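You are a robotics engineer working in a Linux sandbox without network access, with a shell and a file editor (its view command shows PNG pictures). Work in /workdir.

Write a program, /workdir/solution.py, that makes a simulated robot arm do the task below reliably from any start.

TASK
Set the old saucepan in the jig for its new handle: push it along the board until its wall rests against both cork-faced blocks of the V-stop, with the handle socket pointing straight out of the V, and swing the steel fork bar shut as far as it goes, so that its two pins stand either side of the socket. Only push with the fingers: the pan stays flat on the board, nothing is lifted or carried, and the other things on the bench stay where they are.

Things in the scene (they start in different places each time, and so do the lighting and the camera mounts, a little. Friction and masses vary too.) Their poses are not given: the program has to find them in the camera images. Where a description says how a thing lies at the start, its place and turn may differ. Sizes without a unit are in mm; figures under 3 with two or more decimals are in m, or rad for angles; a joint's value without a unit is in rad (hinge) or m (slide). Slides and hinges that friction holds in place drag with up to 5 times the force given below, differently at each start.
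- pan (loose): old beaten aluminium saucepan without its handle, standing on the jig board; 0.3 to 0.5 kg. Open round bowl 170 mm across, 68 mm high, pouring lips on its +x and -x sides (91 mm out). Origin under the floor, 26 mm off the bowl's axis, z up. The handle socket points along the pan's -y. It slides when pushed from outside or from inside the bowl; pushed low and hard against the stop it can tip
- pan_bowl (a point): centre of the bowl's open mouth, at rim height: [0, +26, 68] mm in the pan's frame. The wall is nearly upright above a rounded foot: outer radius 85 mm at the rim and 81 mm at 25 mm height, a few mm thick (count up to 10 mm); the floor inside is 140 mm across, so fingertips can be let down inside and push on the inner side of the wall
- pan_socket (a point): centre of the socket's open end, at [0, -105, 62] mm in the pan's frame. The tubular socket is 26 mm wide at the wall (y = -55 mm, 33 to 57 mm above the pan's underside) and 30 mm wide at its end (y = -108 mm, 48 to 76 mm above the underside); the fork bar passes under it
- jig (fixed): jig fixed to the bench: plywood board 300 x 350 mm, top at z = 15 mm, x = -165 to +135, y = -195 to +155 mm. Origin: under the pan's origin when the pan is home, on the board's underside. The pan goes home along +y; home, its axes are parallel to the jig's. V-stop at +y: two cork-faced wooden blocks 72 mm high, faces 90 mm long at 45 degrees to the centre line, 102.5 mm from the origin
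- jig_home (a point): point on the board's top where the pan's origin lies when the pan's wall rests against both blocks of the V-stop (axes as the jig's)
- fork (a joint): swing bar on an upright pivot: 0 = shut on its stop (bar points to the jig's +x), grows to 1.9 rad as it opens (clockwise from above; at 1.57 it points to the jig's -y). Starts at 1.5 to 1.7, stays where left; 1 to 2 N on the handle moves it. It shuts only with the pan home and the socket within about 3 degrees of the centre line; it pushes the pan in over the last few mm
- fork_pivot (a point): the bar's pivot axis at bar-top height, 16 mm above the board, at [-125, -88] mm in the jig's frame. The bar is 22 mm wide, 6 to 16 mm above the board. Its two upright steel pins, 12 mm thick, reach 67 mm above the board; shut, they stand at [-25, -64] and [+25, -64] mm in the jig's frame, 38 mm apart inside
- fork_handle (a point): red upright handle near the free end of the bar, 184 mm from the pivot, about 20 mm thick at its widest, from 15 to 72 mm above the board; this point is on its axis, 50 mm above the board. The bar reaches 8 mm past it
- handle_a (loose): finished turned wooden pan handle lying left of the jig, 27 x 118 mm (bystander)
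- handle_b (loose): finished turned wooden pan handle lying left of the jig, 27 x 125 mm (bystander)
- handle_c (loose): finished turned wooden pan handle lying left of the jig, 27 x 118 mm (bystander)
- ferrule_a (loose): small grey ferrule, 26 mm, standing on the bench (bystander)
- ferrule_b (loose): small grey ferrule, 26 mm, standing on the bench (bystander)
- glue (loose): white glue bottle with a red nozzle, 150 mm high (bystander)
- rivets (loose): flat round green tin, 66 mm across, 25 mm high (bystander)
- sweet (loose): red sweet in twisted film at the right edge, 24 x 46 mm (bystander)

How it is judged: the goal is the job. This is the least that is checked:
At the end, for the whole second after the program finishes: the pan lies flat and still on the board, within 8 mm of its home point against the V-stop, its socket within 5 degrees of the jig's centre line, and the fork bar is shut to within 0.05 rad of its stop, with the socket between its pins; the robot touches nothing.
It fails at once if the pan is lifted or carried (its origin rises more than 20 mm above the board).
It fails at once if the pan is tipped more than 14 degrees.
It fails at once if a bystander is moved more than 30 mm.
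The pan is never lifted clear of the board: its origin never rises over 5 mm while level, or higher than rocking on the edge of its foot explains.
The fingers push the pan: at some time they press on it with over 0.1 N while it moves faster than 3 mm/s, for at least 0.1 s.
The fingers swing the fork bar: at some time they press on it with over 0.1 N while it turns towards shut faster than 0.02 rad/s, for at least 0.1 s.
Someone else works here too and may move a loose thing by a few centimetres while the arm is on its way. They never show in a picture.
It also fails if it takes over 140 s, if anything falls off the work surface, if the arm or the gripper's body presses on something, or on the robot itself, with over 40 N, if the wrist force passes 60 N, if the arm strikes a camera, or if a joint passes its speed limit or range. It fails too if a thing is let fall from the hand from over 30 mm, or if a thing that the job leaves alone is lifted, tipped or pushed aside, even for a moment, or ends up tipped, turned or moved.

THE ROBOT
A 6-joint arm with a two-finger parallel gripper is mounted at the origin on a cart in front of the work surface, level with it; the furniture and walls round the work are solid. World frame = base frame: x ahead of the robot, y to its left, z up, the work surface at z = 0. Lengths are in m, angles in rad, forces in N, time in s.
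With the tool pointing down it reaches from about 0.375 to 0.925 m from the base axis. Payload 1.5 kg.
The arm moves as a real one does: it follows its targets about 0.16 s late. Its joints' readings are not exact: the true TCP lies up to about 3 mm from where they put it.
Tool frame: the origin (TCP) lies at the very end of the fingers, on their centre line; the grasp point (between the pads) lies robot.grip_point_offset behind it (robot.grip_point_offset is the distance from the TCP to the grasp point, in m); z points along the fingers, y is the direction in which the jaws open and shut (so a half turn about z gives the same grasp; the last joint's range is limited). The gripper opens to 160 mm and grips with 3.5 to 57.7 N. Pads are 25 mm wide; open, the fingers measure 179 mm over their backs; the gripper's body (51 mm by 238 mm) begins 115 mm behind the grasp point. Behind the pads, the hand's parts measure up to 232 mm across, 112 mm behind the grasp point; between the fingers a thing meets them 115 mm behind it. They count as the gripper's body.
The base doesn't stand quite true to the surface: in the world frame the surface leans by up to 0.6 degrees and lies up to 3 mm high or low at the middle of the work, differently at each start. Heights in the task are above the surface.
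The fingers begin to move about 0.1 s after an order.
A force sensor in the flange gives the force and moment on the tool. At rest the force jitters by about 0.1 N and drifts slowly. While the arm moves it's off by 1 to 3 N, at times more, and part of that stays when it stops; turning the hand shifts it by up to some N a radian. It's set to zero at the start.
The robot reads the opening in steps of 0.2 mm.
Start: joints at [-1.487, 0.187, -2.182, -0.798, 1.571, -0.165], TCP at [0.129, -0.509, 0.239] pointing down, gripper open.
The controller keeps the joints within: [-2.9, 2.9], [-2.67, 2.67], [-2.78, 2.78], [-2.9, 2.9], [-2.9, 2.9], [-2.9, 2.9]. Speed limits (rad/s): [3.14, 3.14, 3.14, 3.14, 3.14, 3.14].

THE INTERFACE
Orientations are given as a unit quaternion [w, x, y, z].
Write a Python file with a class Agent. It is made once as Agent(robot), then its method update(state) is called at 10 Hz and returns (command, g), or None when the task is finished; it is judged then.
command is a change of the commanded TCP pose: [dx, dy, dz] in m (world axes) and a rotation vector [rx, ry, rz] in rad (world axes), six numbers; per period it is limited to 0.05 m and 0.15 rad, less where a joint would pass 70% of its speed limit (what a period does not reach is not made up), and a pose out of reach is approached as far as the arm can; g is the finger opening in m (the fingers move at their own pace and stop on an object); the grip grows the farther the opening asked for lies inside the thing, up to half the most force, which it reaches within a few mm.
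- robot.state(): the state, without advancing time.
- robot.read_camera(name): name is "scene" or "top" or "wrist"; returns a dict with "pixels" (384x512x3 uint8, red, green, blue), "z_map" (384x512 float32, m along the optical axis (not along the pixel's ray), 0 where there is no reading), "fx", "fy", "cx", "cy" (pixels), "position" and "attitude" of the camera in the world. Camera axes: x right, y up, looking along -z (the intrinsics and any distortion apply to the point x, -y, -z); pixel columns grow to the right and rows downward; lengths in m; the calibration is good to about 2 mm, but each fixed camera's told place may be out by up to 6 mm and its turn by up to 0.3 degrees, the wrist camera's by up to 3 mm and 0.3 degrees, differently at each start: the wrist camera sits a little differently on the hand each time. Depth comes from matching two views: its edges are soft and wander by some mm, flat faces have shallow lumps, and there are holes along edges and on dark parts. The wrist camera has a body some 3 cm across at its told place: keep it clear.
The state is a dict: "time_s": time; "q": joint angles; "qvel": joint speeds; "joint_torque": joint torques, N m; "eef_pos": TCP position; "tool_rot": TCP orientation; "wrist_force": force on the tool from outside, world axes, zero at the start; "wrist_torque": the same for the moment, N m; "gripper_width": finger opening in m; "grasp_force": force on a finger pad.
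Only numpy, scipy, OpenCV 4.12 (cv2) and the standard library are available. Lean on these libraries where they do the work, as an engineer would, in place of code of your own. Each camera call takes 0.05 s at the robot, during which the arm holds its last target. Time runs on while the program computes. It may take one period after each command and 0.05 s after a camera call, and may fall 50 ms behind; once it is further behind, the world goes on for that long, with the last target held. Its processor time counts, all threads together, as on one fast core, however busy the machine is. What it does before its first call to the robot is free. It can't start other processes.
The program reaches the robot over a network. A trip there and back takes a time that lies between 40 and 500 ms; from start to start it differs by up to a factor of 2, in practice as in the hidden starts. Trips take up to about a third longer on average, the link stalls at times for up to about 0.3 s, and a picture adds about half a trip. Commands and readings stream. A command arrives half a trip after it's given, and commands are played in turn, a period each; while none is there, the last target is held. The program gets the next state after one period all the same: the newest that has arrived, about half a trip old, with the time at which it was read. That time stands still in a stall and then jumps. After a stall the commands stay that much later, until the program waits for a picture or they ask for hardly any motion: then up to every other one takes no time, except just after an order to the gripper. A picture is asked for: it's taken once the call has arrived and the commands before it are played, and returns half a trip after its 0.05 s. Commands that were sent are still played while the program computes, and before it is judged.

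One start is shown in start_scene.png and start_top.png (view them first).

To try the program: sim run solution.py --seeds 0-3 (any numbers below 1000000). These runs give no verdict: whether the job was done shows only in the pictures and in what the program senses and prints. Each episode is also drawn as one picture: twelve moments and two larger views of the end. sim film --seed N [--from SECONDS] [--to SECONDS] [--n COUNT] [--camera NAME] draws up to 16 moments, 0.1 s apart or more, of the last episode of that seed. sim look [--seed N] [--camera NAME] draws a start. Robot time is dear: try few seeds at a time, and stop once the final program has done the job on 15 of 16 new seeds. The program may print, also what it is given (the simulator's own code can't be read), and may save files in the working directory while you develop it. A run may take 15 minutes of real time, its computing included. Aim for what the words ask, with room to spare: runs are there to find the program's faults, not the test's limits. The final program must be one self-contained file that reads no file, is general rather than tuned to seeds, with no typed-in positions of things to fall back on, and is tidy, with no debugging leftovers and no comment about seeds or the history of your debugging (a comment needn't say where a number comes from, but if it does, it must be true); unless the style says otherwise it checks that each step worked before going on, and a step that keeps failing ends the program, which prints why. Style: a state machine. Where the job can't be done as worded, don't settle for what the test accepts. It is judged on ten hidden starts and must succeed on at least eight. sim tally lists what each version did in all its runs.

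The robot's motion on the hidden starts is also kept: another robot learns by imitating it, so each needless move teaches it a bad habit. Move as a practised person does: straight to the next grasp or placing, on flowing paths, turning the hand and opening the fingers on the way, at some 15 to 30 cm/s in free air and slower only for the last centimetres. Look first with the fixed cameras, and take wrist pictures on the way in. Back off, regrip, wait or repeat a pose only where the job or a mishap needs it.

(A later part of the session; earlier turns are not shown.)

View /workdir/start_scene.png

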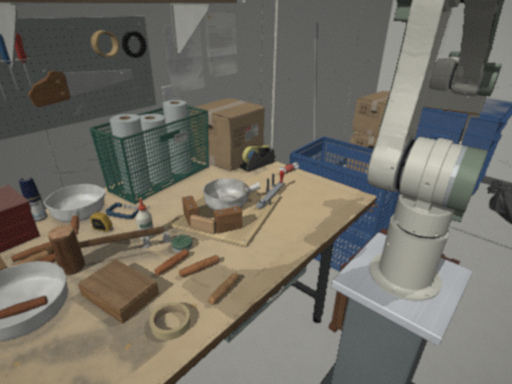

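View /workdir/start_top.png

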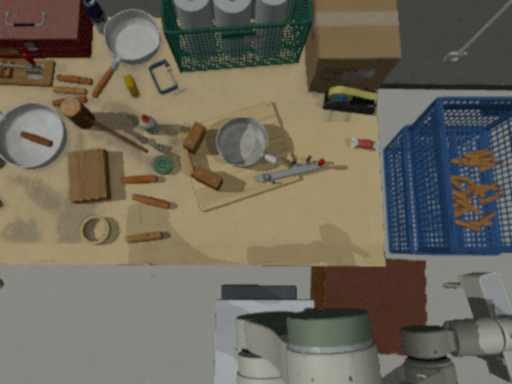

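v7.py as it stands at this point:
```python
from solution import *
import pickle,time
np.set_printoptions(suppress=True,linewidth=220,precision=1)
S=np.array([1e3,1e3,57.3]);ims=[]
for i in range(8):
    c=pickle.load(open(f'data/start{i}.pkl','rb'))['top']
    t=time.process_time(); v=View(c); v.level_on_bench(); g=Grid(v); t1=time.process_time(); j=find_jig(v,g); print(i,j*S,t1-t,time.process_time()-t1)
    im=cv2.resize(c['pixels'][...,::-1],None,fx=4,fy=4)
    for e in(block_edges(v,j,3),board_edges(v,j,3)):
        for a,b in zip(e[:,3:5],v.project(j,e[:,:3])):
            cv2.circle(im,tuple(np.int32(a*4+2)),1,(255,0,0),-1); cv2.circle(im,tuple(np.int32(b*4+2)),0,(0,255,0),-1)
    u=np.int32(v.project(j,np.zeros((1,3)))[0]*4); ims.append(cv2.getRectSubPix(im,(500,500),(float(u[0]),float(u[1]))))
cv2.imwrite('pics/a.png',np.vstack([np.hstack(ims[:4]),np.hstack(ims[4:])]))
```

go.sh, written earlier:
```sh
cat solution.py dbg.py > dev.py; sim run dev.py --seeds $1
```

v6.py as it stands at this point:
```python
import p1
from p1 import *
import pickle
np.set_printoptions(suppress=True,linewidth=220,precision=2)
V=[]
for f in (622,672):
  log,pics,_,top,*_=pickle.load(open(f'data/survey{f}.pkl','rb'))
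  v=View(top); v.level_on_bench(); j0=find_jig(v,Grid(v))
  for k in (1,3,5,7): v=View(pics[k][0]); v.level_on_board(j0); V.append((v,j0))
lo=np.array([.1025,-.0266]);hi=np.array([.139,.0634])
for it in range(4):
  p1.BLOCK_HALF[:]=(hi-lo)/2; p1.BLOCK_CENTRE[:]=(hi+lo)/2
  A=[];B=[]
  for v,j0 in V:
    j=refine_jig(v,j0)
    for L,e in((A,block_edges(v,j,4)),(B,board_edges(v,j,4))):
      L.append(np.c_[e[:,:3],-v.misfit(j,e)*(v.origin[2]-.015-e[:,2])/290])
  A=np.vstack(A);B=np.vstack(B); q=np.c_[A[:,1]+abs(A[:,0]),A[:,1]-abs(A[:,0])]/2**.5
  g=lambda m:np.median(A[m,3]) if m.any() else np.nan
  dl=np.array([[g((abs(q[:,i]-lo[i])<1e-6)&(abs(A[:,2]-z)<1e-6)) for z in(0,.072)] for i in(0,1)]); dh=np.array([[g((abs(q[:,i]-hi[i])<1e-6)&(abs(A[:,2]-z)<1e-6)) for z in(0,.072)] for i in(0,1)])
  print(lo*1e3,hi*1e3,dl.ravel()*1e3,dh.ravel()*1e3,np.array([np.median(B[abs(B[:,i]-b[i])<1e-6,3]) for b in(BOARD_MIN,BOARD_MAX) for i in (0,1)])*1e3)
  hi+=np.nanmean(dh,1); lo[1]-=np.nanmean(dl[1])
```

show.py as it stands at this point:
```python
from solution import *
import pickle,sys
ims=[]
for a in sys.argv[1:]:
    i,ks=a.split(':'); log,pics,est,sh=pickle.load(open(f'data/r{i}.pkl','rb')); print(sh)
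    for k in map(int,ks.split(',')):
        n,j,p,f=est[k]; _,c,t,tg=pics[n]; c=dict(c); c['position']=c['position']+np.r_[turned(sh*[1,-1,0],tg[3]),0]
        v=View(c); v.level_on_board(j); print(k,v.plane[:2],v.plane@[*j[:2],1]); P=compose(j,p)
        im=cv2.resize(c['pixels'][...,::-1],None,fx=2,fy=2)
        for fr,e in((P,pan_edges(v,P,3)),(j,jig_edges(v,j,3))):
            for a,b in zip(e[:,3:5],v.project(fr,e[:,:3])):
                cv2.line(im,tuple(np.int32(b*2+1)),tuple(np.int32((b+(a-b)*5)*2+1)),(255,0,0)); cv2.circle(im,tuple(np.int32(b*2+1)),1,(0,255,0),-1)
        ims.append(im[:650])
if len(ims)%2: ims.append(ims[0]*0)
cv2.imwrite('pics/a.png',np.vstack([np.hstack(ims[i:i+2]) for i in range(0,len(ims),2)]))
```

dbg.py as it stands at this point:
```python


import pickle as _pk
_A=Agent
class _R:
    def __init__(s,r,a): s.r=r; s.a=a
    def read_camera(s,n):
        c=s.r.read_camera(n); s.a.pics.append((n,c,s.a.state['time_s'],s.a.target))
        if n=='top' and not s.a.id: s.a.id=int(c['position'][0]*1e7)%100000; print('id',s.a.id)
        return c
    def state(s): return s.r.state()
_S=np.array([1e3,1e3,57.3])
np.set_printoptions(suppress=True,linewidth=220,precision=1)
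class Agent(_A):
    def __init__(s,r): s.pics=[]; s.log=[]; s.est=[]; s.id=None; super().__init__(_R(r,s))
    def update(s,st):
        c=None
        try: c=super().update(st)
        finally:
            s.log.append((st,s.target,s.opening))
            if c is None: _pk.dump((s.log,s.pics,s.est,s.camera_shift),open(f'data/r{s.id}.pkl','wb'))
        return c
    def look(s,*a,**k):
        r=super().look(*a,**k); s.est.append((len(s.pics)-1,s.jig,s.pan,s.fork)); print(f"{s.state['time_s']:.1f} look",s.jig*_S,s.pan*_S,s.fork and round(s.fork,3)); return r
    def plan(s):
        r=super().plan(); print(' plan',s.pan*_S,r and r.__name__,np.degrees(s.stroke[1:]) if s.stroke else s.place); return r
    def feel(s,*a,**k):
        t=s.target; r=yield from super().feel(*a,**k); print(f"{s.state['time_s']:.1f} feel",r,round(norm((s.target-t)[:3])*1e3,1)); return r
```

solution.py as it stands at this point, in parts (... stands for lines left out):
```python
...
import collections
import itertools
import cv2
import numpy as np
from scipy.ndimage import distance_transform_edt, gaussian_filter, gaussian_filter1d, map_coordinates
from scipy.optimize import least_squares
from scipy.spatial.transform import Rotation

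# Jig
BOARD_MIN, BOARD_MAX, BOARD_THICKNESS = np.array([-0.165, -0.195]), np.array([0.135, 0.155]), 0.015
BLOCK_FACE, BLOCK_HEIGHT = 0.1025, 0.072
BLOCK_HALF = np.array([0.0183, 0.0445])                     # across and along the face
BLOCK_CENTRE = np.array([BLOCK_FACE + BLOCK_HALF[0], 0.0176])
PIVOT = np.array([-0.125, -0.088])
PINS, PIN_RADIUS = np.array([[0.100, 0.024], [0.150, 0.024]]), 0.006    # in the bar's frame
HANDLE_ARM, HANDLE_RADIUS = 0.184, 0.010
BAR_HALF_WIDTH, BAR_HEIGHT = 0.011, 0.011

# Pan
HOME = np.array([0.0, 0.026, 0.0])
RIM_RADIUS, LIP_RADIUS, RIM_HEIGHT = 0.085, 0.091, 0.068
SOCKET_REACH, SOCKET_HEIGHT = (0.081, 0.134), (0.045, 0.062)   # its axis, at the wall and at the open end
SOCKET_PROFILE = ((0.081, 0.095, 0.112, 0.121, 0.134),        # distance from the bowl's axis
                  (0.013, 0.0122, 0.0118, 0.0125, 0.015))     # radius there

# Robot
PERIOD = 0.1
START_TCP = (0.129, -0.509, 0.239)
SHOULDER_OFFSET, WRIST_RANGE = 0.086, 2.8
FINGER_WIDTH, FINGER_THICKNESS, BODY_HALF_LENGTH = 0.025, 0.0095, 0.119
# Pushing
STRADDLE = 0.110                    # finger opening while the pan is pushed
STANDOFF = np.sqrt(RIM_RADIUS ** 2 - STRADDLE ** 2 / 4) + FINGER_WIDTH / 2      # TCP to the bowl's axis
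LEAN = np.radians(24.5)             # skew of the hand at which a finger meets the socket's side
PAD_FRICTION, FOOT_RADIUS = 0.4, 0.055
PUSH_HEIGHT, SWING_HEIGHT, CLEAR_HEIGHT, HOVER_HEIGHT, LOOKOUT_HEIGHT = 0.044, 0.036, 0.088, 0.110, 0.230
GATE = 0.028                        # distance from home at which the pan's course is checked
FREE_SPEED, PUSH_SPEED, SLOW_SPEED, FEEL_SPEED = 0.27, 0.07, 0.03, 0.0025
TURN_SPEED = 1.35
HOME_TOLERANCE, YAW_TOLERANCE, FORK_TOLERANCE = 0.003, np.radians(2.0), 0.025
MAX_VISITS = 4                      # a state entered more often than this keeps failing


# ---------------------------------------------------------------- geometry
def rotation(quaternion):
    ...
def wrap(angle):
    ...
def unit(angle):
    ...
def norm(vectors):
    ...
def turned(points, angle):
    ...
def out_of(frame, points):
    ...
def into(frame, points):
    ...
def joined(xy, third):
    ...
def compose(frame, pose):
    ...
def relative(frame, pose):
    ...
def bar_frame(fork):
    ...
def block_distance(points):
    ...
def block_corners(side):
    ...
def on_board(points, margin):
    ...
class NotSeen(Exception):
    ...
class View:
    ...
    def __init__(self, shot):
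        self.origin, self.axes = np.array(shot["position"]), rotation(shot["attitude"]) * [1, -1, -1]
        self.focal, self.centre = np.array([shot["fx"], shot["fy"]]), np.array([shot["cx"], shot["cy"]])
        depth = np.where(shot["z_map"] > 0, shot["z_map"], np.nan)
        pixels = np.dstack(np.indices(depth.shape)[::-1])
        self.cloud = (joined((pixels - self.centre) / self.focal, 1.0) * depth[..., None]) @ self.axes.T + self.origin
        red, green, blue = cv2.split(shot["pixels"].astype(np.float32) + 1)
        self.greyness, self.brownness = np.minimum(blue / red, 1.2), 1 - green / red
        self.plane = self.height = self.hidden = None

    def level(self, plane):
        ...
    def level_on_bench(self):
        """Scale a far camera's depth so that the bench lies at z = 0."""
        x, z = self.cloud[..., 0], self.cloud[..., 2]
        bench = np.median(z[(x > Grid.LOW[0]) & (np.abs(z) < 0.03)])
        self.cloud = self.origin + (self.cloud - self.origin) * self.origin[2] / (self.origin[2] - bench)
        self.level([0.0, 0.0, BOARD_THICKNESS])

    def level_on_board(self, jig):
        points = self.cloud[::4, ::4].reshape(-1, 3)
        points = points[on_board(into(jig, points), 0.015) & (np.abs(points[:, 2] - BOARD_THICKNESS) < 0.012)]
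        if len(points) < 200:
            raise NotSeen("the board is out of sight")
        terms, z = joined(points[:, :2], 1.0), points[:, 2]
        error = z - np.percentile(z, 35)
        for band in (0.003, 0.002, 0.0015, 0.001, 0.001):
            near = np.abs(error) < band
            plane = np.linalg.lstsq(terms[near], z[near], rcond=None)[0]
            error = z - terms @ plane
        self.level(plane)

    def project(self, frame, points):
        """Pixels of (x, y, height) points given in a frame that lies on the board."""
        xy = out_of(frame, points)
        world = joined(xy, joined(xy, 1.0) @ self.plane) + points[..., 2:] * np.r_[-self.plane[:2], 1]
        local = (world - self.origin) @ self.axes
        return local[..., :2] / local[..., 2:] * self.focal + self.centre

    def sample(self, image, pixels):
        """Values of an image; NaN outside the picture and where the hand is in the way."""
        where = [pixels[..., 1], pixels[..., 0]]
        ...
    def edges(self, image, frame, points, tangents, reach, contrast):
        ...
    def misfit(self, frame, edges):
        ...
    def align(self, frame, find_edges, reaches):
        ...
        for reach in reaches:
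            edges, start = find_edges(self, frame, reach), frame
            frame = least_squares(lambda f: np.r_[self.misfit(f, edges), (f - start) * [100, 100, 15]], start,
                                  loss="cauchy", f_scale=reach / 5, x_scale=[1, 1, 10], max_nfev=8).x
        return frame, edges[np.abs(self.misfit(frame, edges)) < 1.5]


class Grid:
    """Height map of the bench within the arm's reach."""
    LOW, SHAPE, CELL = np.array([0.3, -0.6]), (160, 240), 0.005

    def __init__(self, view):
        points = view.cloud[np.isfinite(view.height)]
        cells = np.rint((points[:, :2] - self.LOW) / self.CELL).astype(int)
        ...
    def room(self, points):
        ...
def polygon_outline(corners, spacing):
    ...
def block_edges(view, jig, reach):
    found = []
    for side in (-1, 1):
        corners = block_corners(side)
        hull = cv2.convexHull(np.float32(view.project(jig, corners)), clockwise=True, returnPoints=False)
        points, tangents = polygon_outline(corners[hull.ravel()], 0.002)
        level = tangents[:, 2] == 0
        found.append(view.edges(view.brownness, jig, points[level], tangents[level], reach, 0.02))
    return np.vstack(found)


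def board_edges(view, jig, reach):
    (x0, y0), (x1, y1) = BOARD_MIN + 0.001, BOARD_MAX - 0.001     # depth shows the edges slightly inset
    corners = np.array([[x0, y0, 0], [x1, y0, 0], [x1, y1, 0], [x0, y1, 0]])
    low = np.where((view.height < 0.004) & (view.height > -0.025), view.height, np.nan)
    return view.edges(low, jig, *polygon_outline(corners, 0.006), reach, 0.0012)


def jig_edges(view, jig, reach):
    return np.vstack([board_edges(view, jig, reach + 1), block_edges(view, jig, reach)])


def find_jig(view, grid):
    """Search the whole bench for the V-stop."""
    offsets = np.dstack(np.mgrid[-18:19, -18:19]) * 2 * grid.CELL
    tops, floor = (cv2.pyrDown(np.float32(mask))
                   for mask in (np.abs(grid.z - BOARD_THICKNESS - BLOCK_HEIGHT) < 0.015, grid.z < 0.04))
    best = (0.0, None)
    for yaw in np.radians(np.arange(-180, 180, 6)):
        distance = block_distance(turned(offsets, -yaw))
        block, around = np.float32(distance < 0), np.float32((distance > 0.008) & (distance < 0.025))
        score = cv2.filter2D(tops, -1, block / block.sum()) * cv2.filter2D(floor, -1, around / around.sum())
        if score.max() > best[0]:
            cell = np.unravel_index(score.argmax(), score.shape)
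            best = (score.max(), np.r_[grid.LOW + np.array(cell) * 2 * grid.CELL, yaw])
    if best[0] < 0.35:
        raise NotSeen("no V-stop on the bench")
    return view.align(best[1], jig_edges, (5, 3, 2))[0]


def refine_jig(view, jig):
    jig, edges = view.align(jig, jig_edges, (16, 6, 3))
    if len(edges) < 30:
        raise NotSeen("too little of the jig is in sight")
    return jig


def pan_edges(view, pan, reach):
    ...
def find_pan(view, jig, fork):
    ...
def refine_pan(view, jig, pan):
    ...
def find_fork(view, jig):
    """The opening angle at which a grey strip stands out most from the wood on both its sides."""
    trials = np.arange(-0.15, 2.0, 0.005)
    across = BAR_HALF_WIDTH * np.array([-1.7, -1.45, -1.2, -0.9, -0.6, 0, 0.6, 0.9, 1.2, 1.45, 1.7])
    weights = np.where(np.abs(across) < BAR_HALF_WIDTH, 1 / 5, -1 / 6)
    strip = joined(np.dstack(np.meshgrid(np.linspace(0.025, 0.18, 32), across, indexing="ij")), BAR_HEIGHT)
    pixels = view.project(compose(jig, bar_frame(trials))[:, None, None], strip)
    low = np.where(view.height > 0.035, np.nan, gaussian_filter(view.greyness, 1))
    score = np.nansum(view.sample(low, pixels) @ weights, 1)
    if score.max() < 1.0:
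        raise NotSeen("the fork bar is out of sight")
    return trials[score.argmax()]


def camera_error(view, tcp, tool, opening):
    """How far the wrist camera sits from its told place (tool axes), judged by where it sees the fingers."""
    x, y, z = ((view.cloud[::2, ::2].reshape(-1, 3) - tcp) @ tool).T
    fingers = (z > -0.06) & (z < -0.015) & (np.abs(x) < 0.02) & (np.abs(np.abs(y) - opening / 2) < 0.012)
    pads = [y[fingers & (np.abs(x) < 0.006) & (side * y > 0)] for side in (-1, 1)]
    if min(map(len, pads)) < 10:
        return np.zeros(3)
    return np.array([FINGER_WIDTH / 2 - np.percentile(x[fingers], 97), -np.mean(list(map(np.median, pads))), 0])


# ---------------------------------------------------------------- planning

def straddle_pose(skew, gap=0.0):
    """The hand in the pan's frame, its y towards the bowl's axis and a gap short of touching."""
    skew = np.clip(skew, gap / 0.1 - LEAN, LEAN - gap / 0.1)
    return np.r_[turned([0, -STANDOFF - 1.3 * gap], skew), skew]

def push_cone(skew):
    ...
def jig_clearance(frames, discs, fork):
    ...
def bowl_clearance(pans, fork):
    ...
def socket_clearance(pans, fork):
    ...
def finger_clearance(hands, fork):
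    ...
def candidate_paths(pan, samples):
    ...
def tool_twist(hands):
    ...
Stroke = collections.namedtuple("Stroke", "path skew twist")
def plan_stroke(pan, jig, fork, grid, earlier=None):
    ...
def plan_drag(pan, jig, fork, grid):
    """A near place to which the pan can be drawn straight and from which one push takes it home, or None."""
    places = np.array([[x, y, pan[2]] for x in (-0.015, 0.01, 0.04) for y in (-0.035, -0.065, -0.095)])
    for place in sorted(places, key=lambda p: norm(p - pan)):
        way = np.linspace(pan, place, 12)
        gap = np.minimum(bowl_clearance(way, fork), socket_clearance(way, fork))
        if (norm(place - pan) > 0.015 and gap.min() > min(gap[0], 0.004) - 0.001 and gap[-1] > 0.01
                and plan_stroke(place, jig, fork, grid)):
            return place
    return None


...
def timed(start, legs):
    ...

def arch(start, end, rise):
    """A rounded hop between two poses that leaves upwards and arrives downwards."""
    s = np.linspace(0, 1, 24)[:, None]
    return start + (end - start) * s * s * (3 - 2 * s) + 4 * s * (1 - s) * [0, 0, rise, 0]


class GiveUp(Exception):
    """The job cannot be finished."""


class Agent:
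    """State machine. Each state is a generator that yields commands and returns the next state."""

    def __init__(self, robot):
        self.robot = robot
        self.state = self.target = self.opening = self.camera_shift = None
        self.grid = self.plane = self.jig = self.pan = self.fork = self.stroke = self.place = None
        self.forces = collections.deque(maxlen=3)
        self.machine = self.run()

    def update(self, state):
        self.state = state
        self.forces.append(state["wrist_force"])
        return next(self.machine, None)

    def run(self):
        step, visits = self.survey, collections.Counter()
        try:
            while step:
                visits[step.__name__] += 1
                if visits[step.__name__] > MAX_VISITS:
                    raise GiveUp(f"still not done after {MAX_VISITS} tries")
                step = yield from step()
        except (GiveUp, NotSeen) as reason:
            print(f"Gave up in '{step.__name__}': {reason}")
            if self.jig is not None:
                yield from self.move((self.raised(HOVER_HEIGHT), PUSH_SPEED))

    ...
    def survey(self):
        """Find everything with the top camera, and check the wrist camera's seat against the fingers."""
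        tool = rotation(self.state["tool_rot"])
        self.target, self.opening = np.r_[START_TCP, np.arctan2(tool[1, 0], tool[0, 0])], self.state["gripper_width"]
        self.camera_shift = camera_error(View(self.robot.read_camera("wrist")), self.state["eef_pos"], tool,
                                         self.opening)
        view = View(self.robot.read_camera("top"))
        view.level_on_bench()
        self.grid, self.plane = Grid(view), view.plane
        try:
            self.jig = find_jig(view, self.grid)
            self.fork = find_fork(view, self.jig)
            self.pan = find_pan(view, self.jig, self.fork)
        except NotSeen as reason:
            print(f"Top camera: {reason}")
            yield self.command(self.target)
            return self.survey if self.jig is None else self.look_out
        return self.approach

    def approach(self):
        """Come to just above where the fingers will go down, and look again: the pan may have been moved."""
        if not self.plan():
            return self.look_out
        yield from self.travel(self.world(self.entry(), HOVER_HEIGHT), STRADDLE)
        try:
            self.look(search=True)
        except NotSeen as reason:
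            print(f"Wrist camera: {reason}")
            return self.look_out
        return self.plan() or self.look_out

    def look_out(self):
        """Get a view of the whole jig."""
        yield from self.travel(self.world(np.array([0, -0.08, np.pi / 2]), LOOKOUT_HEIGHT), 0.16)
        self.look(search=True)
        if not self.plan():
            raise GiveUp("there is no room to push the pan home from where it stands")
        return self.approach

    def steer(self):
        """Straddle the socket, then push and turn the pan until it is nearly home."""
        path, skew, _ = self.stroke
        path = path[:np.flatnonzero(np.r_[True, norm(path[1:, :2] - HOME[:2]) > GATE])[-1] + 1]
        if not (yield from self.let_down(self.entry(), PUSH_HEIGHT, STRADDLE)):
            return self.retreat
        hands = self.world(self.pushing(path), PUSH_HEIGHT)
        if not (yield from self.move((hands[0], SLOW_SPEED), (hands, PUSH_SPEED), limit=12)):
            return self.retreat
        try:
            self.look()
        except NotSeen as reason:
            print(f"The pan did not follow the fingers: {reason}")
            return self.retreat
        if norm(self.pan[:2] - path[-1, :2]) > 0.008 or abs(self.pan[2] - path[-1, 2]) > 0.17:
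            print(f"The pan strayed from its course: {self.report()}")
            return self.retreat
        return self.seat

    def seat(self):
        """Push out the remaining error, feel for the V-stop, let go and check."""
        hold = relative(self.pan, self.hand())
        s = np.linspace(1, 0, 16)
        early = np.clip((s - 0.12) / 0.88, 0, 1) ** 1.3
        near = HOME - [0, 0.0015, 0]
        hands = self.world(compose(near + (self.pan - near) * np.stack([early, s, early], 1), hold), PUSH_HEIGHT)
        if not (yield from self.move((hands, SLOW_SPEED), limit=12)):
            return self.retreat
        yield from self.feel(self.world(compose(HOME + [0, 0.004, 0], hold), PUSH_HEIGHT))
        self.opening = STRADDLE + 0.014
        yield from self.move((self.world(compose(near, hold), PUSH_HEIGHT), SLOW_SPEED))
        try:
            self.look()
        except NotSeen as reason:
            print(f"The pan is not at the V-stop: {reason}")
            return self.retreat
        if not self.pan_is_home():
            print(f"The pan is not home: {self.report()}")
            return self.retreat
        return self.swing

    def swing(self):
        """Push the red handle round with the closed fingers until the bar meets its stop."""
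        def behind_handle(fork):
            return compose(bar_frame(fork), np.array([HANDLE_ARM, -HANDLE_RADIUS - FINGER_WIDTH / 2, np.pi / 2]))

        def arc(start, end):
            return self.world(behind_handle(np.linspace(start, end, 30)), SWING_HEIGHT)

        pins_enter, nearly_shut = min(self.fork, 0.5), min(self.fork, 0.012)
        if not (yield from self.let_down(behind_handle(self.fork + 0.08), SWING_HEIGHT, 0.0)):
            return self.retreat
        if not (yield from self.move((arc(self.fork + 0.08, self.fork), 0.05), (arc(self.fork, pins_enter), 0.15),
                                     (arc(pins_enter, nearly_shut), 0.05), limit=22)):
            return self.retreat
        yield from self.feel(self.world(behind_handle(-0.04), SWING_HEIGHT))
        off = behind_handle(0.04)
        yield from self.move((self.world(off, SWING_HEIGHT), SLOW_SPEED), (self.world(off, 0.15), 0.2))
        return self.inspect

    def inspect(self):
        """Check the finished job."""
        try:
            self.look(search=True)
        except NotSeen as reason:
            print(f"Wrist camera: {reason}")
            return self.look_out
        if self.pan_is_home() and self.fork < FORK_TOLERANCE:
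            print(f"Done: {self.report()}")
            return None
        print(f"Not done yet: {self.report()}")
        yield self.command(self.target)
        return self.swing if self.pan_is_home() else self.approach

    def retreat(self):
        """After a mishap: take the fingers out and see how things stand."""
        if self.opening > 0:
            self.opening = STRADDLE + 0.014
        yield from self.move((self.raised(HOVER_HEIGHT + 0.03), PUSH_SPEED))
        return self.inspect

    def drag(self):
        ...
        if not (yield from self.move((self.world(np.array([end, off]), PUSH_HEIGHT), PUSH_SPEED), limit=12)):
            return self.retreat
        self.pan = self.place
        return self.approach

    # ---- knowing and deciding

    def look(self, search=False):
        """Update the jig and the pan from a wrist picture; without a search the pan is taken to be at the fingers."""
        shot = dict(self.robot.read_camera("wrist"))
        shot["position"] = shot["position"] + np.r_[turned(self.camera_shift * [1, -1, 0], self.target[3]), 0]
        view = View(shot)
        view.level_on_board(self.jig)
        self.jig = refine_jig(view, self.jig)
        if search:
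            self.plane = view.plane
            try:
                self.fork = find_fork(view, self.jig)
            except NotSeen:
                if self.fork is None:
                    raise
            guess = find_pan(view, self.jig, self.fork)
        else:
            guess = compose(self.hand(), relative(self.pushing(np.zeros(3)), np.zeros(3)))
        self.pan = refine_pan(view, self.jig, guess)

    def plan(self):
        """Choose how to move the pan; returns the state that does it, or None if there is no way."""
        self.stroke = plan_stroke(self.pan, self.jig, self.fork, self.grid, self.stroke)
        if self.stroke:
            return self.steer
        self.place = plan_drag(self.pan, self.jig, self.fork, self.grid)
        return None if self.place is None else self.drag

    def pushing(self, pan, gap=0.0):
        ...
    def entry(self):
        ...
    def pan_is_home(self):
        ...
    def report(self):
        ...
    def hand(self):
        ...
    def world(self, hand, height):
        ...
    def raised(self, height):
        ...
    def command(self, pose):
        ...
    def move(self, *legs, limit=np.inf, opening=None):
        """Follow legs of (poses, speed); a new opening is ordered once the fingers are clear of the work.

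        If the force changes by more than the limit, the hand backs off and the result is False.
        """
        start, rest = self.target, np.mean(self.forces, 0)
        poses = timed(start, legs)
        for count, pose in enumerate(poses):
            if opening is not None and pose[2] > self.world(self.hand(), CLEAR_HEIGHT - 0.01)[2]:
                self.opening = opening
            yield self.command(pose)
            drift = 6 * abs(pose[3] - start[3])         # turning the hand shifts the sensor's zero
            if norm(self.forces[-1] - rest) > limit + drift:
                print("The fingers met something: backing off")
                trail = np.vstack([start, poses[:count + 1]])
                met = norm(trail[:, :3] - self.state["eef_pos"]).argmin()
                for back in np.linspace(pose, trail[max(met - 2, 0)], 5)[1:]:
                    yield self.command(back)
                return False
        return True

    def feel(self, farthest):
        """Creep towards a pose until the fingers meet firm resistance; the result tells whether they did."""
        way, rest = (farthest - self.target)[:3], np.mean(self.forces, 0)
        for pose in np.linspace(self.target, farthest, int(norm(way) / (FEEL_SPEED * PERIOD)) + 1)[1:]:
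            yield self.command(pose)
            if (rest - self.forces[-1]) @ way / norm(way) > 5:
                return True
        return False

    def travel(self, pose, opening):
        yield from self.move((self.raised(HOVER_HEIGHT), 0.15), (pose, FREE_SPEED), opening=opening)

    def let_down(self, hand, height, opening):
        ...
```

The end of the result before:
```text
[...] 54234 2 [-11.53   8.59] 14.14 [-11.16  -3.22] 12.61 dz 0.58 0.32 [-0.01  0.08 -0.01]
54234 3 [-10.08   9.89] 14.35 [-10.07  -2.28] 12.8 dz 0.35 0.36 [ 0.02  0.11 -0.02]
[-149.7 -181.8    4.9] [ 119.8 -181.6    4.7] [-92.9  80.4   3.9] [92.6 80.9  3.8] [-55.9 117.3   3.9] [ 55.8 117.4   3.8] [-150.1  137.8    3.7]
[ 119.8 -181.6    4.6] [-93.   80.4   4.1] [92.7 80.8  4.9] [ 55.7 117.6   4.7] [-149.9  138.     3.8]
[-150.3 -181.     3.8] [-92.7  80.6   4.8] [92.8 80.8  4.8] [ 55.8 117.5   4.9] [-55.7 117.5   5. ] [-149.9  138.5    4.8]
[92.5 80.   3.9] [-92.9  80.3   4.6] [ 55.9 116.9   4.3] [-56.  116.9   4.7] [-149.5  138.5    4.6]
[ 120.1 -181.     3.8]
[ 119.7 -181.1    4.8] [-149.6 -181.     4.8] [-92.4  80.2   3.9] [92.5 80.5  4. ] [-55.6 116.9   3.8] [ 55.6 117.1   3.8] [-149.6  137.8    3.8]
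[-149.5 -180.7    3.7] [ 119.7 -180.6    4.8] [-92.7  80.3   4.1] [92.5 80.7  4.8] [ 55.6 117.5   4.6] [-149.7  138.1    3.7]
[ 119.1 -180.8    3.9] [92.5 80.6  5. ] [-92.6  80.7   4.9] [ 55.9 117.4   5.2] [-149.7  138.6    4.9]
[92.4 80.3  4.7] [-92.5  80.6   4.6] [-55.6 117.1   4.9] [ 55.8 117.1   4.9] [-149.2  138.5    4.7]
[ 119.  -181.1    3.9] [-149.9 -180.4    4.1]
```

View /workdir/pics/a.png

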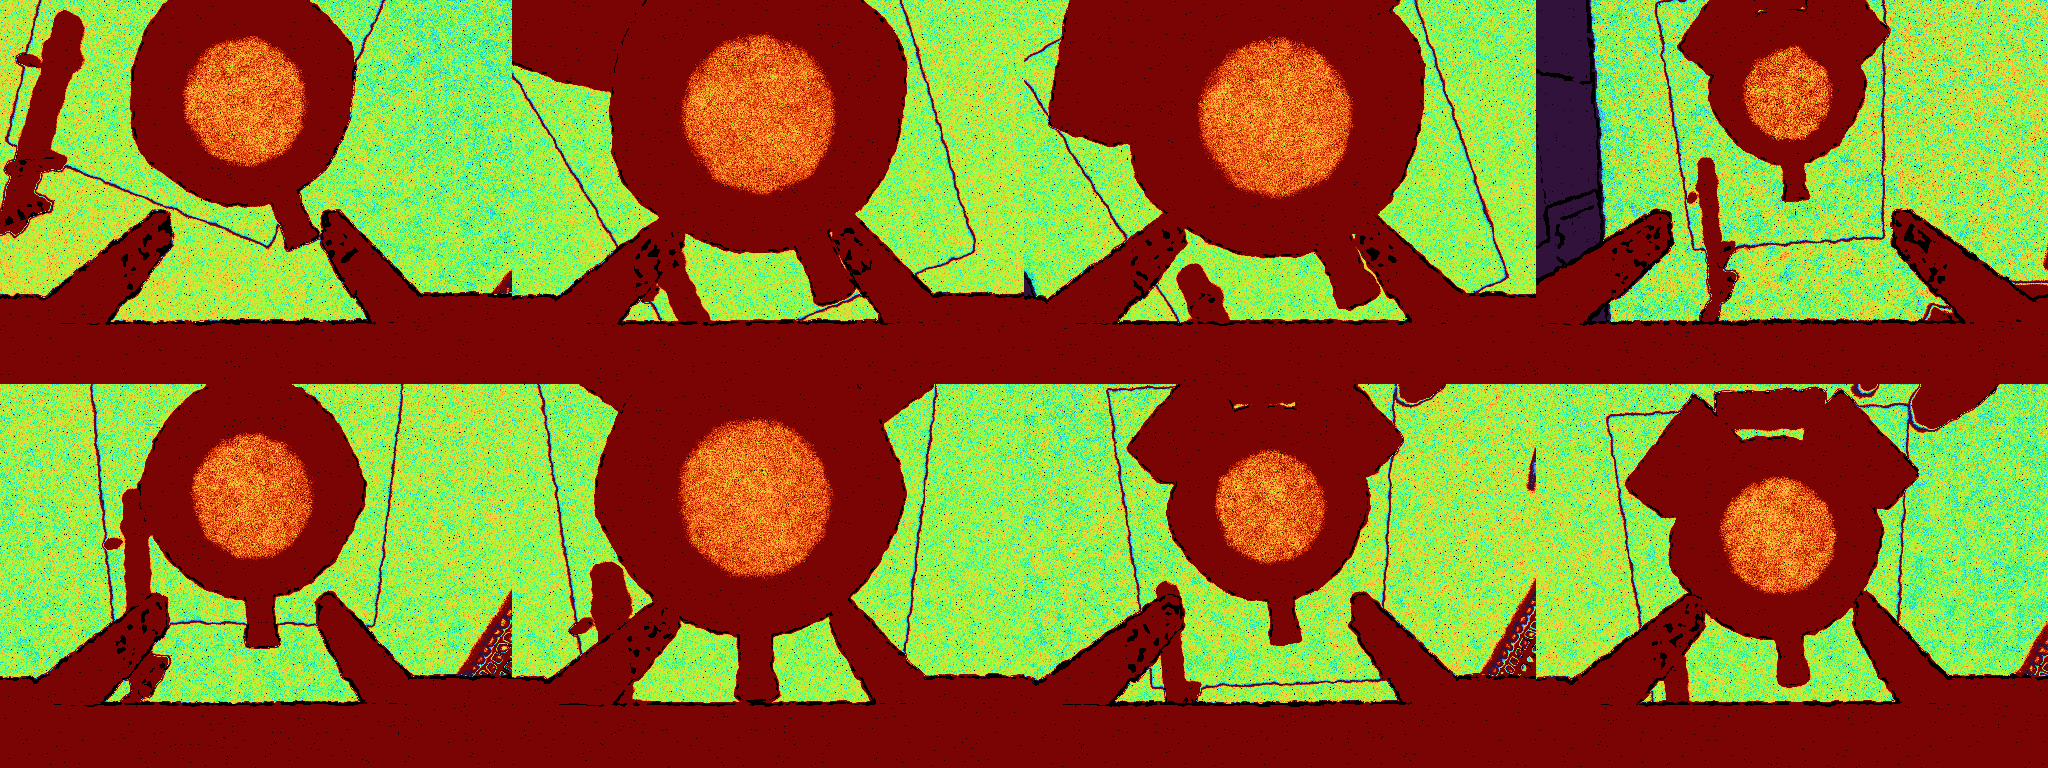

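```bash
cd /workdir; cat > ed.py <<'E'
s=open('solution.py').read()
def rep(a,b):
    global s
    assert s.count(a)==1,(s.count(a),a)
    s=s.replace(a,b); open('solution.py','w').write(s)
def between(a,z,b):
    i=s.index(a); rep(s[i:s.index(z,i)],b)
E
python3 - <<'E'
from ed import *
between('    def level_on_board','    def project','''    def level_on_board(self, jig):
        """Fit the board's top together with the bench round it, leaving out the pan's floor and other metal."""
        points = self.cloud[::4, ::4][self.greyness[::4, ::4] < 0.75]
        local = into(jig, points)
        board, bench = on_board(local, 0.015), on_board(local, -0.15) & ~on_board(local, -0.02)
        points = np.vstack([points[board], points[bench] + [0, 0, BOARD_THICKNESS]])
        points = points[np.abs(points[:, 2] - BOARD_THICKNESS) < 0.012]
        if len(points) < 200:
            raise NotSeen("the board is out of sight")
        terms, z = joined(points[:, :2], 1.0), points[:, 2]
        error = z - np.median(z)
        for band in (0.004, 0.002, 0.0015, 0.001, 0.001):
            near = np.abs(error) < band
            plane = np.linalg.lstsq(terms[near], z[near], rcond=None)[0]
            error = z - terms @ plane
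        self.level(plane)

''')
between('def jig_edges','def find_jig','''def bolt_edges(view, jig, reach):
    angle = np.radians(np.arange(0, 360, 15))
    points = joined((BOLTS[:, None] + BOLT_RADIUS * unit(angle)).reshape(-1, 2), 0.001)
    tangents = np.tile(joined(unit(angle + np.pi / 2), 0.0), (len(BOLTS), 1))
    return view.edges(np.where(view.height > 0.008, np.nan, view.greyness), jig, points, tangents, reach, 0.025)


def jig_edges(view, jig, reach):
    return np.vstack([board_edges(view, jig, reach + 1), block_edges(view, jig, reach), bolt_edges(view, jig, reach)])


''')
rep('BLOCK_FACE, BLOCK_HEIGHT =','BOLTS, BOLT_RADIUS = np.array(list(itertools.product((-0.150, 0.120), (-0.180, 0.140)))), 0.0045\nBLOCK_FACE, BLOCK_HEIGHT =')
rep('0.0122, 0.0118, 0.0125','0.0122, 0.0114, 0.0123')
E
cat > v6.py <<'E'
import solution as p1
from solution import *
import pickle
np.set_printoptions(suppress=True,linewidth=220,precision=2)
V=[]
for f in (622,672):
  log,pics,_,top,*_=pickle.load(open(f'data/survey{f}.pkl','rb'))
  v=View(top); v.level_on_bench(); j0=find_jig(v,Grid(v))
  for k in (1,3,5,7): v=View(pics[k][0]); v.level_on_board(j0); V.append((v,j0))
lo=np.array([.1025,-.0269]);hi=np.array([.1392,.062])
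for it in range(7):
  p1.BLOCK_HALF[:]=(hi-lo)/2; p1.BLOCK_CENTRE[:]=(hi+lo)/2
  A=[];B=[];C=[]
  for v,j0 in V:
    j=refine_jig(v,j0); j=v.align(j,lambda v,f,r:np.vstack([board_edges(v,f,4),block_edges(v,f,3)[::4]]+[bolt_edges(v,f,3)]*2),(3,))[0]
    for L,e in((A,block_edges(v,j,4)),(B,board_edges(v,j,4)),(C,bolt_edges(v,j,3))):
      L.append(np.c_[e[:,:3],-v.misfit(j,e)*(v.origin[2]-.015-e[:,2])/290])
  A=np.vstack(A);B=np.vstack(B);C=np.vstack(C); q=np.c_[A[:,1]+abs(A[:,0]),A[:,1]-abs(A[:,0])]/2**.5
  g=lambda m:np.median(A[m,3]) if m.any() else np.nan
  dl=np.array([[g((abs(q[:,i]-lo[i])<1e-6)&(abs(A[:,2]-z)<1e-6)) for z in(0,.072)] for i in(0,1)]); dh=np.array([[g((abs(q[:,i]-hi[i])<1e-6)&(abs(A[:,2]-z)<1e-6)) for z in(0,.072)] for i in(0,1)])
  print(lo*1e3,hi*1e3,dl.ravel()*1e3,dh.ravel()*1e3,np.array([np.median(B[abs(B[:,i]-b[i])<.00101,3]) for b in(BOARD_MIN,BOARD_MAX) for i in (0,1)])*1e3)
  hi+=np.nanmean(dh,1); lo-=np.nanmean(dl,1)
for b in BOLTS:
    m=norm(C[:,:2]-b)<.006
    if m.sum()>5: print(b,m.sum(),np.linalg.lstsq(joined((C[m,:2]-b)/BOLT_RADIUS,1.),C[m,3],rcond=None)[0]*1e3)
S=np.array([1e3,1e3,57.3])
for i in(46103,54234):
    log,pics,est,sh=pickle.load(open(f'data/r{i}.pkl','rb')); j0=est[0][1]
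    for n,j,p,f in est:
        _,c,t,tg=pics[n]; c=dict(c); c['position']=c['position']+np.r_[turned(sh*[1,-1,0],tg[3]),0]
        v=View(c); v.level_on_board(j0); J=v.align(j0,jig_edges,(5,3))[0]; P=refine_pan(v,J,relative(J,compose(j,p)))
        w=(abs(v.height)<.002)&(norm(into(compose(J,P),v.cloud))>.1)
        print(round(t,1),round(tg[2],3),J*S,P*S,compose(J,P)*S,np.percentile(v.greyness[w],[5,95]),np.percentile(v.greyness[norm(into(compose(J,P),v.cloud))<.04],[5,95]))
E
python3 v6.py
```

```text
[102.5 -26.9] [139.2  62. ] [-0.55   nan -0.86 -0.5 ] [ nan 0.6  0.33 0.47] [-0.06  0.35 -0.15 -0.49]
[103.05 -26.22] [139.8  62.4] [-0.19   nan -0.25 -0.09] [ nan 0.2  0.13 0.24] [-0.04  0.11 -0.13 -0.1 ]
[103.24 -26.05] [140.01  62.58] [-0.09   nan -0.11 -0.02] [ nan 0.09 0.03 0.11] [-0.06  0.05 -0.13  0.04]
[103.33 -25.98] [140.1   62.65] [-0.03   nan -0.07  0.  ] [ nan 0.05 0.01 0.07] [-0.06  0.02 -0.11  0.1 ]
[103.35 -25.95] [140.15  62.7 ] [-0.02   nan -0.04  0.01] [  nan  0.03 -0.01  0.05] [-0.07  0.   -0.11  0.12]
[103.37 -25.93] [140.18  62.71] [-0.01   nan -0.03  0.01] [  nan  0.02 -0.02  0.04] [-0.06 -0.01 -0.11  0.12]
[103.38 -25.92] [140.2   62.72] [-0.01   nan -0.02  0.01] [  nan  0.01 -0.02  0.03] [-0.06 -0.02 -0.12  0.13]
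[-0.15 -0.18] 91 [ 0.24  0.23 -0.12]
[-0.15  0.14] 192 [ 0.21 -0.38 -0.18]
[ 0.12 -0.18] 120 [-0.5   0.25 -0.19]
4.1 0.125 [541.69  81.05   9.3 ] [ 50.34 -63.08  46.53] [601.56  26.93  55.82] [0.48 0.51] [0.88 0.9 ]
8.4 0.062 [540.92  82.72   9.37] [-0.08 -7.88  0.47] [542.13  74.93   9.85] [0.49 0.53] [0.88 0.93]
11.3 0.063 [542.17  82.1    9.27] [ 0.14 26.43  0.6 ] [538.05 108.21   9.87] [0.49 0.53] [0.88 0.93]
16.9 0.249 [541.43  81.36   9.35] [-0.01 26.18  0.69] [537.18 107.19  10.03] [0.48 0.51] [0.88 0.9 ]
18.2 0.128 [541.81  82.01   9.35] [ 0.07 26.11  0.65] [537.63 107.78  10.01] [0.49 0.52] [0.88 0.91]
20.5 0.063 [542.06  81.85   9.19] [ 0.12 26.56  0.55] [537.94 108.09   9.74] [0.49 0.53] [0.88 0.93]
24.1 0.062 [542.06  81.99   9.24] [ 0.44 26.2   1.13] [538.29 107.92  10.37] [0.49 0.53] [0.88 0.93]
34.8 0.167 [541.52  81.62   9.35] [ 0.42 25.2   1.08] [537.84 106.55  10.44] [0.48 0.51] [0.88 0.9 ]
41.1 0.167 [541.55  81.57   9.35] [ 0.38 25.27  1.07] [537.82 106.57  10.42] [0.48 0.51] [0.88 0.9 ]
4.6 0.125 [628.68 109.31  28.06] [ -7.99 -57.89   5.36] [648.86  54.46  33.43] [0.43 0.5 ] [0.78 0.83]
8.0 0.058 [624.98 117.5   28.11] [ -4.16 -13.27   1.18] [627.57 103.83  29.29] [0.44 0.56] [0.78 0.89]
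13.5 0.153 [629.67 109.56  28.06] [-0.21 27.1   4.94] [616.74 133.38  33.  ] [0.44 0.5 ] [0.77 0.8 ]
14.7 0.124 [629.89 110.02  28.12] [-0.31 26.87  4.84] [616.95 133.57  32.96] [0.44 0.53] [0.76 0.81]
19.3 0.123 [629.17 109.69  28.  ] [ 10.82 -30.96   3.98] [653.26  87.44  31.97] [0.43 0.5 ] [0.78 0.8 ]
22.3 0.058 [629.36 109.39  28.  ] [ 5.32 -3.96  1.3 ] [635.92 108.39  29.3 ] [0.44 0.56] [0.78 0.89]
24.7 0.154 [629.3  109.47  28.03] [ 4.8  -2.07  1.03] [634.52 109.9   29.06] [0.43 0.49] [0.77 0.8 ]
26.0 0.123 [629.19 109.01  27.92] [ 5.07 -1.86  1.14] [634.54 109.75  29.06] [0.44 0.5 ] [0.78 0.83]
28.6 0.057 [629.33 109.44  27.94] [ 4.69 -1.87  1.23] [634.36 109.99  29.17] [0.44 0.56] [0.78 0.89]
30.9 0.153 [629.32 109.55  28.  ] [ 4.29 -1.31  1.46] [633.71 110.41  29.47] [0.43 0.49] [0.77 0.8 ]
```

```bash
cd /workdir; python3 - <<'E'
from ed import *
between('BLOCK_HALF =','PIVOT =','BLOCK_CENTRE, BLOCK_HALF = np.array([0.1218, 0.0184]), np.array([0.0184, 0.0443])   # across and along the face\n')
rep('self.plane = self.height = self.hidden = None','self.plane = self.height = self.hidden = None\n        self.metal = self.greyness > np.median(self.greyness[np.abs(self.cloud[..., 2]) < 0.012]) + 0.15')
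rep('self.greyness[::4, ::4] < 0.75','~self.metal[::4, ::4]')
rep('''    found = []
''','''    found, brownness = [], np.where(view.metal, np.nan, view.brownness)
''')
rep('view.edges(view.brownness, jig,','view.edges(brownness, jig,')
between('    def align','class Grid','''    def align(self, guess, find_edges, reaches, trust=0.1):
        """Move a frame until its outline lies on the picture's edges; also returns the edges that fit.

        Trust is how strongly the frame is held to the guess, in pixels of misfit per mm.
        """
        def residuals(frame):
            misfit, scale = self.misfit(frame, edges), reach / 5
            return np.r_[np.copysign(scale, misfit) * np.sqrt(np.log1p((misfit / scale) ** 2)),
                         trust * (frame - guess) * [1000, 1000, 250]]

        best = guess
        for reach in reaches:
            edges = find_edges(self, best, reach)
            best = least_squares(residuals, best, x_scale=[1, 1, 10], max_nfev=10, ftol=1e-4).x
        return best, edges[np.abs(self.misfit(best, edges)) < 1.5]


''')
between('def refine_jig','    if len(edges) < 30','''def refine_jig(view, jig, rough):
    jig, edges = view.align(jig, jig_edges, (18, 6, 3)) if rough else view.align(jig, jig_edges, (4, 3), trust=2.5)
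''')
rep('''    return trials[score.argmax()]
''','''    near = trials[score.argmax()] + np.arange(-0.13, 0.13, 0.002)
    redness = view.sample(view.brownness, view.project(compose(jig, bar_frame(near)), np.array([HANDLE_ARM, 0, 0.055])))
    on_handle = redness > 0.6
    return near[on_handle].mean() if np.isfinite(redness).all() and on_handle.sum() > 25 else near.mean()
''')
rep('''    """The opening angle at which a grey strip stands out most from the wood on both its sides."""''','''    """The opening angle at which a grey strip stands out from the wood, refined on the red handle if it shows."""''')
between('def camera_error','# ---------------------------------------------------------------- planning','''class WristCamera:
    """The wrist camera's seat on the hand, corrected by where it sees the open fingers of the resting arm."""

    def __init__(self, robot, state):
        self.robot = robot
        view, tool = View(robot.read_camera("wrist")), rotation(state["tool_rot"])
        self.place, self.axes = (view.origin - state["eef_pos"]) @ tool, tool.T @ view.axes
        x, y, z = ((view.cloud.reshape(-1, 3) - state["eef_pos"]) @ tool).T
        fingers = ((z > -0.06) & (z < -0.015) & (np.abs(x) < 0.02)
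                   & (np.abs(np.abs(y) - state["gripper_width"] / 2) < 0.012))
        pads = [y[fingers & (np.abs(x) < 0.006) & (side * y > 0)] for side in (-1, 1)]
        self.error = np.zeros(3)
        if min(map(len, pads)) > 40:
            self.error[:2] = FINGER_WIDTH / 2 - np.percentile(x[fingers], 97), -sum(map(np.median, pads)) / 2

    def read(self):
        """A view, and the tool's plane pose in the world at the moment it was taken."""
        shot = self.robot.read_camera("wrist")
        tool = rotation(shot["attitude"]) * [1, -1, -1] @ self.axes.T
        tcp = shot["position"] - tool @ self.place
        return View({**shot, "position": shot["position"] + tool @ self.error}), np.r_[tcp[:2], yaw_of(tool)]


''')
rep('def wrap(','''def yaw_of(matrix):
    return np.arctan2(matrix[1, 0], matrix[0, 0])


def wrap(''')
rep('class GiveUp','''class ForceSense:
    """The wrist force, less the shift that turning the hand causes, which is learnt while moving in free air."""

    def __init__(self):
        self.recent = collections.deque(maxlen=3)
        self.first_heading, self.correlation, self.weight = None, 0j, 1.0

    def add(self, state, free):
        heading, (x, y, z) = np.exp(1j * yaw_of(rotation(state["tool_rot"]))), state["wrist_force"]
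        self.first_heading = self.first_heading or heading
        turn = heading - self.first_heading
        if free:
            self.correlation += complex(x, y) * turn.conjugate()
            self.weight += abs(turn) ** 2
        level = complex(x, y) - turn * self.correlation / self.weight
        self.recent.append([level.real, level.imag, z])

    def read(self):
        return np.mean(self.recent, 0)


class GiveUp''')
between('    def __init__(self, robot):\n        self.robot = robot\n        self.state','    def run','''    def __init__(self, robot):
        self.robot, self.force, self.in_free_air = robot, ForceSense(), False
        self.state = self.target = self.opening = self.camera = None
        self.grid = self.plane = self.jig = self.pan = self.fork = None
        self.hold = self.stroke = self.place = None
        self.machine = self.run()

    def update(self, state):
        self.state = state
        self.force.add(state, self.in_free_air)
        return next(self.machine, None)

''')
rep('''        step, visits = self.survey, collections.Counter()
''','''        self.target = np.r_[START_TCP, yaw_of(rotation(self.state["tool_rot"]))]
        self.opening = self.state["gripper_width"]
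        self.camera = WristCamera(self.robot, self.state)
        step, visits = self.survey, collections.Counter()
''')
between('        """Find everything with','        view = View(self.robot.read_camera("top"))','        """Find the jig, the fork bar and the pan with the top camera."""\n')
rep('''        self.look(search=True)
        if not self.plan():
            raise GiveUp("there is no room to push the pan home from where it stands")
        return self.approach
''','''        self.look(search=True)
        if not self.pan_is_home() and not self.plan():
            raise GiveUp("there is no room to push the pan home from where it stands")
        return self.what_is_left()
''')
between('        hold = relative(self.pan','        try:\n            self.look()\n        except NotSeen as reason:\n            print(f"The pan is not at','''        s = np.linspace(1, 0, 16)[1:]
        early = np.clip((s - 0.22) / 0.78, 0, 1) ** 1.2
        pressed = HOME + [0, 0.001, 0]
        path = pressed + (self.pan - pressed) * np.stack([early, s, early], 1)
        if not (yield from self.move((self.world(compose(path, self.hold), PUSH_HEIGHT), SLOW_SPEED), limit=12)):
            return self.retreat
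        if not (yield from self.feel(self.world(compose(HOME + [0, 0.008, 0], self.hold), PUSH_HEIGHT))):
            print("The V-stop was not felt")
        yield from self.move((self.world(self.pushing(HOME, 0.004), PUSH_HEIGHT), PUSH_SPEED))
''')
rep('''            self.look()
        except NotSeen as reason:
            print(f"The pan is not at''','''            self.look(expected=HOME)
        except NotSeen as reason:
            print(f"The pan is not at''')
rep('self.look()','self.look(expected=path[-1])')
rep('pins_enter, nearly_shut = min(self.fork, 0.5), min(self.fork, 0.012)','pins_enter = min(self.fork, 0.5)')
rep('(arc(pins_enter, nearly_shut), 0.05), limit=22','(arc(pins_enter, -0.005), 0.06), limit=20')
rep('''        yield from self.feel(self.world(behind_handle(-0.04), SWING_HEIGHT))
''','''        if not (yield from self.feel(self.world(behind_handle(-0.055), SWING_HEIGHT))):
            print("The bar's stop was not felt")
''')
rep('(self.world(off, SWING_HEIGHT), SLOW_SPEED)','(self.world(off, SWING_HEIGHT), 0.045)')
rep('off = behind_handle(0.04)','off = behind_handle(0.06)')
between('        if self.pan_is_home() and self.fork <','    def retreat','''        return self.what_is_left()

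''')
rep('"""Check the finished job."""','"""See from above how far the job has got."""')
between('    def look(self','    def plan(self','''    def look(self, expected=None):
        """Update the jig and the pan from a wrist picture; with no expected pan pose, search for pan and bar."""
        view, tool = self.camera.read()
        view.level_on_board(self.jig)
        self.jig = refine_jig(view, self.jig, rough=self.hold is None)
        if expected is None:
            self.plane, self.fork = view.plane, find_fork(view, self.jig) or self.fork
            if self.fork is None:
                raise NotSeen("the fork bar is out of sight")
            expected = find_pan(view, self.jig, self.fork)
        self.pan = refine_pan(view, self.jig, expected)
        tool[2] = self.target[3] + wrap(tool[2] - self.target[3])
        self.hold = relative(compose(self.jig, self.pan), tool)

    def what_is_left(self):
        if self.pan_is_home() and self.fork < FORK_TOLERANCE:
            print(f"Done: {self.report()}")
            return None
        print(f"Not done yet: {self.report()}")
        return self.swing if self.pan_is_home() else self.approach

''')
rep('''        raise NotSeen("the fork bar is out of sight")
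    near =''','''        return None
    near =''')
rep('''    """The opening angle at which a grey strip stands out from the wood, refined on the red handle if it shows."""''','''    """The bar's opening angle, or None: where a grey strip stands out, refined on the red handle if it shows."""''')
rep('''            self.fork = find_fork(view, self.jig)
''','''            self.fork = find_fork(view, self.jig)
            if self.fork is None:
                raise NotSeen("the fork bar is out of sight")
''')
rep('''        pins_enter = min(self.fork, 0.5)
        if not (yield from self.let_down(behind_handle(self.fork + 0.08), SWING_HEIGHT, 0.0)):
            return self.retreat
        if not (yield from self.move((arc(self.fork + 0.08, self.fork), 0.05), (arc(self.fork, pins_enter), 0.15),
''','''        start, pins_enter = self.fork, min(self.fork, 0.5)
        self.fork = None            # to be seen afresh
        if not (yield from self.let_down(behind_handle(start + 0.08), SWING_HEIGHT, 0.0)):
            return self.retreat
        if not (yield from self.move((arc(start + 0.08, start), 0.06), (arc(start, pins_enter), 0.15),
''')
rep('''        def arc(start, end):
            return self.world(behind_handle(np.linspace(start, end, 30))''','''        def arc(*ends):
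            return self.world(behind_handle(np.linspace(*ends, 30))''')
rep('self.target, np.mean(self.forces, 0)','self.target, self.force.read()')
between('            drift = 6','                print("The fingers met','            if norm(self.force.read() - rest) > limit:\n')
rep('np.mean(self.forces, 0)','self.force.read()')
rep('(rest - self.forces[-1]) @ way / norm(way) > 5','(rest - self.force.read()) @ way / norm(way) > 2.5')
rep('''        yield from self.move((self.raised(HOVER_HEIGHT), 0.15), (pose, FREE_SPEED), opening=opening)
''','''        self.in_free_air = True
        yield from self.move((self.raised(HOVER_HEIGHT), 0.15), (pose, FREE_SPEED), opening=opening)
        self.in_free_air = False
''')
rep('0.03, 0.0025','0.03, 0.004')
import ed
open('solution.py','w').write(ed.s.replace('self.look(search=True)','self.look()'))
E
sed -i 's/s.camera_shift/s.camera.error/' dbg.py; python3 v7.py; sh go.sh 1-3
```

```text
0 [546.9  82.5   8.6] 0.07278431800000007 0.17184324399999995
1 [624.8 117.2  27.5] 0.05436282499999989 0.17206779900000013
2 [670.9  48.1  10.1] 0.05563407400000009 0.17331671699999984
3 [649.1 150.9  20.4] 0.06598368899999985 0.1830936870000004
4 [663.4 216.6   9.7] 0.05258279099999985 0.17475137600000012
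5 [591.1  29.8  14.1] 0.04958324000000003 0.18235229099999994
6 [565.8  57.6  16.2] 0.05520039600000004 0.17824977599999992
7 [656.1 160.5  13.4] 0.055029090000000114 0.1955529760000001
seed 1: stopped at 16.53 s: the program stopped with an error, or used up its computing time (16.53 s, 0.16 s of it while the program computed)
  peaks (forces smoothed over 0.04 s; joint_speed as a share of its limit): {'wrist_N': 8.89, 'joint_speed': 0.32}
  printed:
    Traceback (most recent call last):
      File "/workdir/dev.py", line 841, in update
        try: c=super().update(st)
               ~~~~~~~~~~~~~~^^^^
      File "/workdir/dev.py", line 571, in update
        return next(self.machine, None)
      File "/workdir/dev.py", line 583, in run
        step = yield from step()
               ^^^^^^^^^^^^^^^^^
    TypeError: 'method' object is not iterable
    id 54234
     plan [ -5. -63.   6.] steer [ 0. 90.]
    4.6 look [628.9 108.9  28. ] [ -8.  -57.6   5.4] 1.619
     plan [ -8.  -57.6   5.4] steer [ 0. 90.]
    8.0 look [629.1 109.   28.1] [-4.  -6.6  1.4] 1.619
    11.0 feel True 3.7
    11.5 look [629.3 109.6  28. ] [ 0.  25.7  0.4] 1.619
    The fingers met something: backing off
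    Wrist camera: too little of the pan is in sight
seed 2: stopped at 21.76 s: the program stopped with an error, or used up its computing time (21.76 s, 0.21 s of it while the program computed)
  peaks (forces smoothed over 0.04 s; joint_speed as a share of its limit): {'wrist_N': 11.08, 'joint_speed': 0.34}
  printed:
    Traceback (most recent call last):
      File "/workdir/dev.py", line 841, in update
        try: c=super().update(st)
               ~~~~~~~~~~~~~~^^^^
      File "/workdir/dev.py", line 571, in update
        return next(self.machine, None)
      File "/workdir/dev.py", line 583, in run
        step = yield from step()
               ^^^^^^^^^^^^^^^^^
    TypeError: 'NoneType' object is not iterable
    id 79779
     plan [ 41. -53. -89.] steer [24.5 90. ]
    4.1 look [665.5  48.   10.6] [ 33.8 -56.4 -89.8] 1.559
     plan [ 33.8 -56.4 -89.8] steer [24.5 90. ]
    8.5 look [665.3  47.6  10.6] [13.2 -1.2 -1. ] 1.559
    11.5 feel True 4.1
    12.0 look [664.8  46.9  10.6] [ 0.3 26.2  1.1] 1.559
    19.7 feel True 2.8
    21.0 look [665.2  47.1  10.6] [ 0.1 25.8  1.1] 0.004
    Done: pan 0.3 mm from home, socket +1.1 deg off the centre line, fork at 0.004 rad
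seed 3: stopped at 20.37 s: the program stopped with an error, or used up its computing time (20.37 s, 0.17 s of it while the program computed)
  peaks (forces smoothed over 0.04 s; joint_speed as a share of its limit): {'wrist_N': 12.97, 'joint_speed': 0.32}
  printed:
    Traceback (most recent call last):
      File "/workdir/dev.py", line 841, in update
        try: c=super().update(st)
               ~~~~~~~~~~~~~~^^^^
      File "/workdir/dev.py", line 571, in update
        return next(self.machine, None)
      File "/workdir/dev.py", line 583, in run
        step = yield from step()
               ^^^^^^^^^^^^^^^^^
    TypeError: 'NoneType' object is not iterable
    id 19540
     plan [ -7. -61.  -4.] steer [ 0. 90.]
    4.3 look [649.1 155.5  20.2] [-10.3 -58.4  -3. ] 1.619
     plan [-10.3 -58.4  -3. ] steer [ 0. 90.]
    7.5 look [649.1 155.5  20.3] [-3.4 -4.8 -0.2] 1.619
    10.1 feel True 2.5
    10.6 look [649.1 155.   20.4] [ 0.7 25.7 -0.2] 1.619
    18.4 feel True 3.6
    19.7 look [649.7 154.9  20.4] [ 0.1 24.9 -0.2] 0.006
    Done: pan 1.1 mm from home, socket -0.2 deg off the centre line, fork at 0.006 rad
seed 1 drawn, picture: /workdir/pics/film_15_1.png
seed 2 drawn, picture: /workdir/pics/film_15_2.png
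seed 3 drawn, picture: /workdir/pics/film_15_3.png
3 run
```

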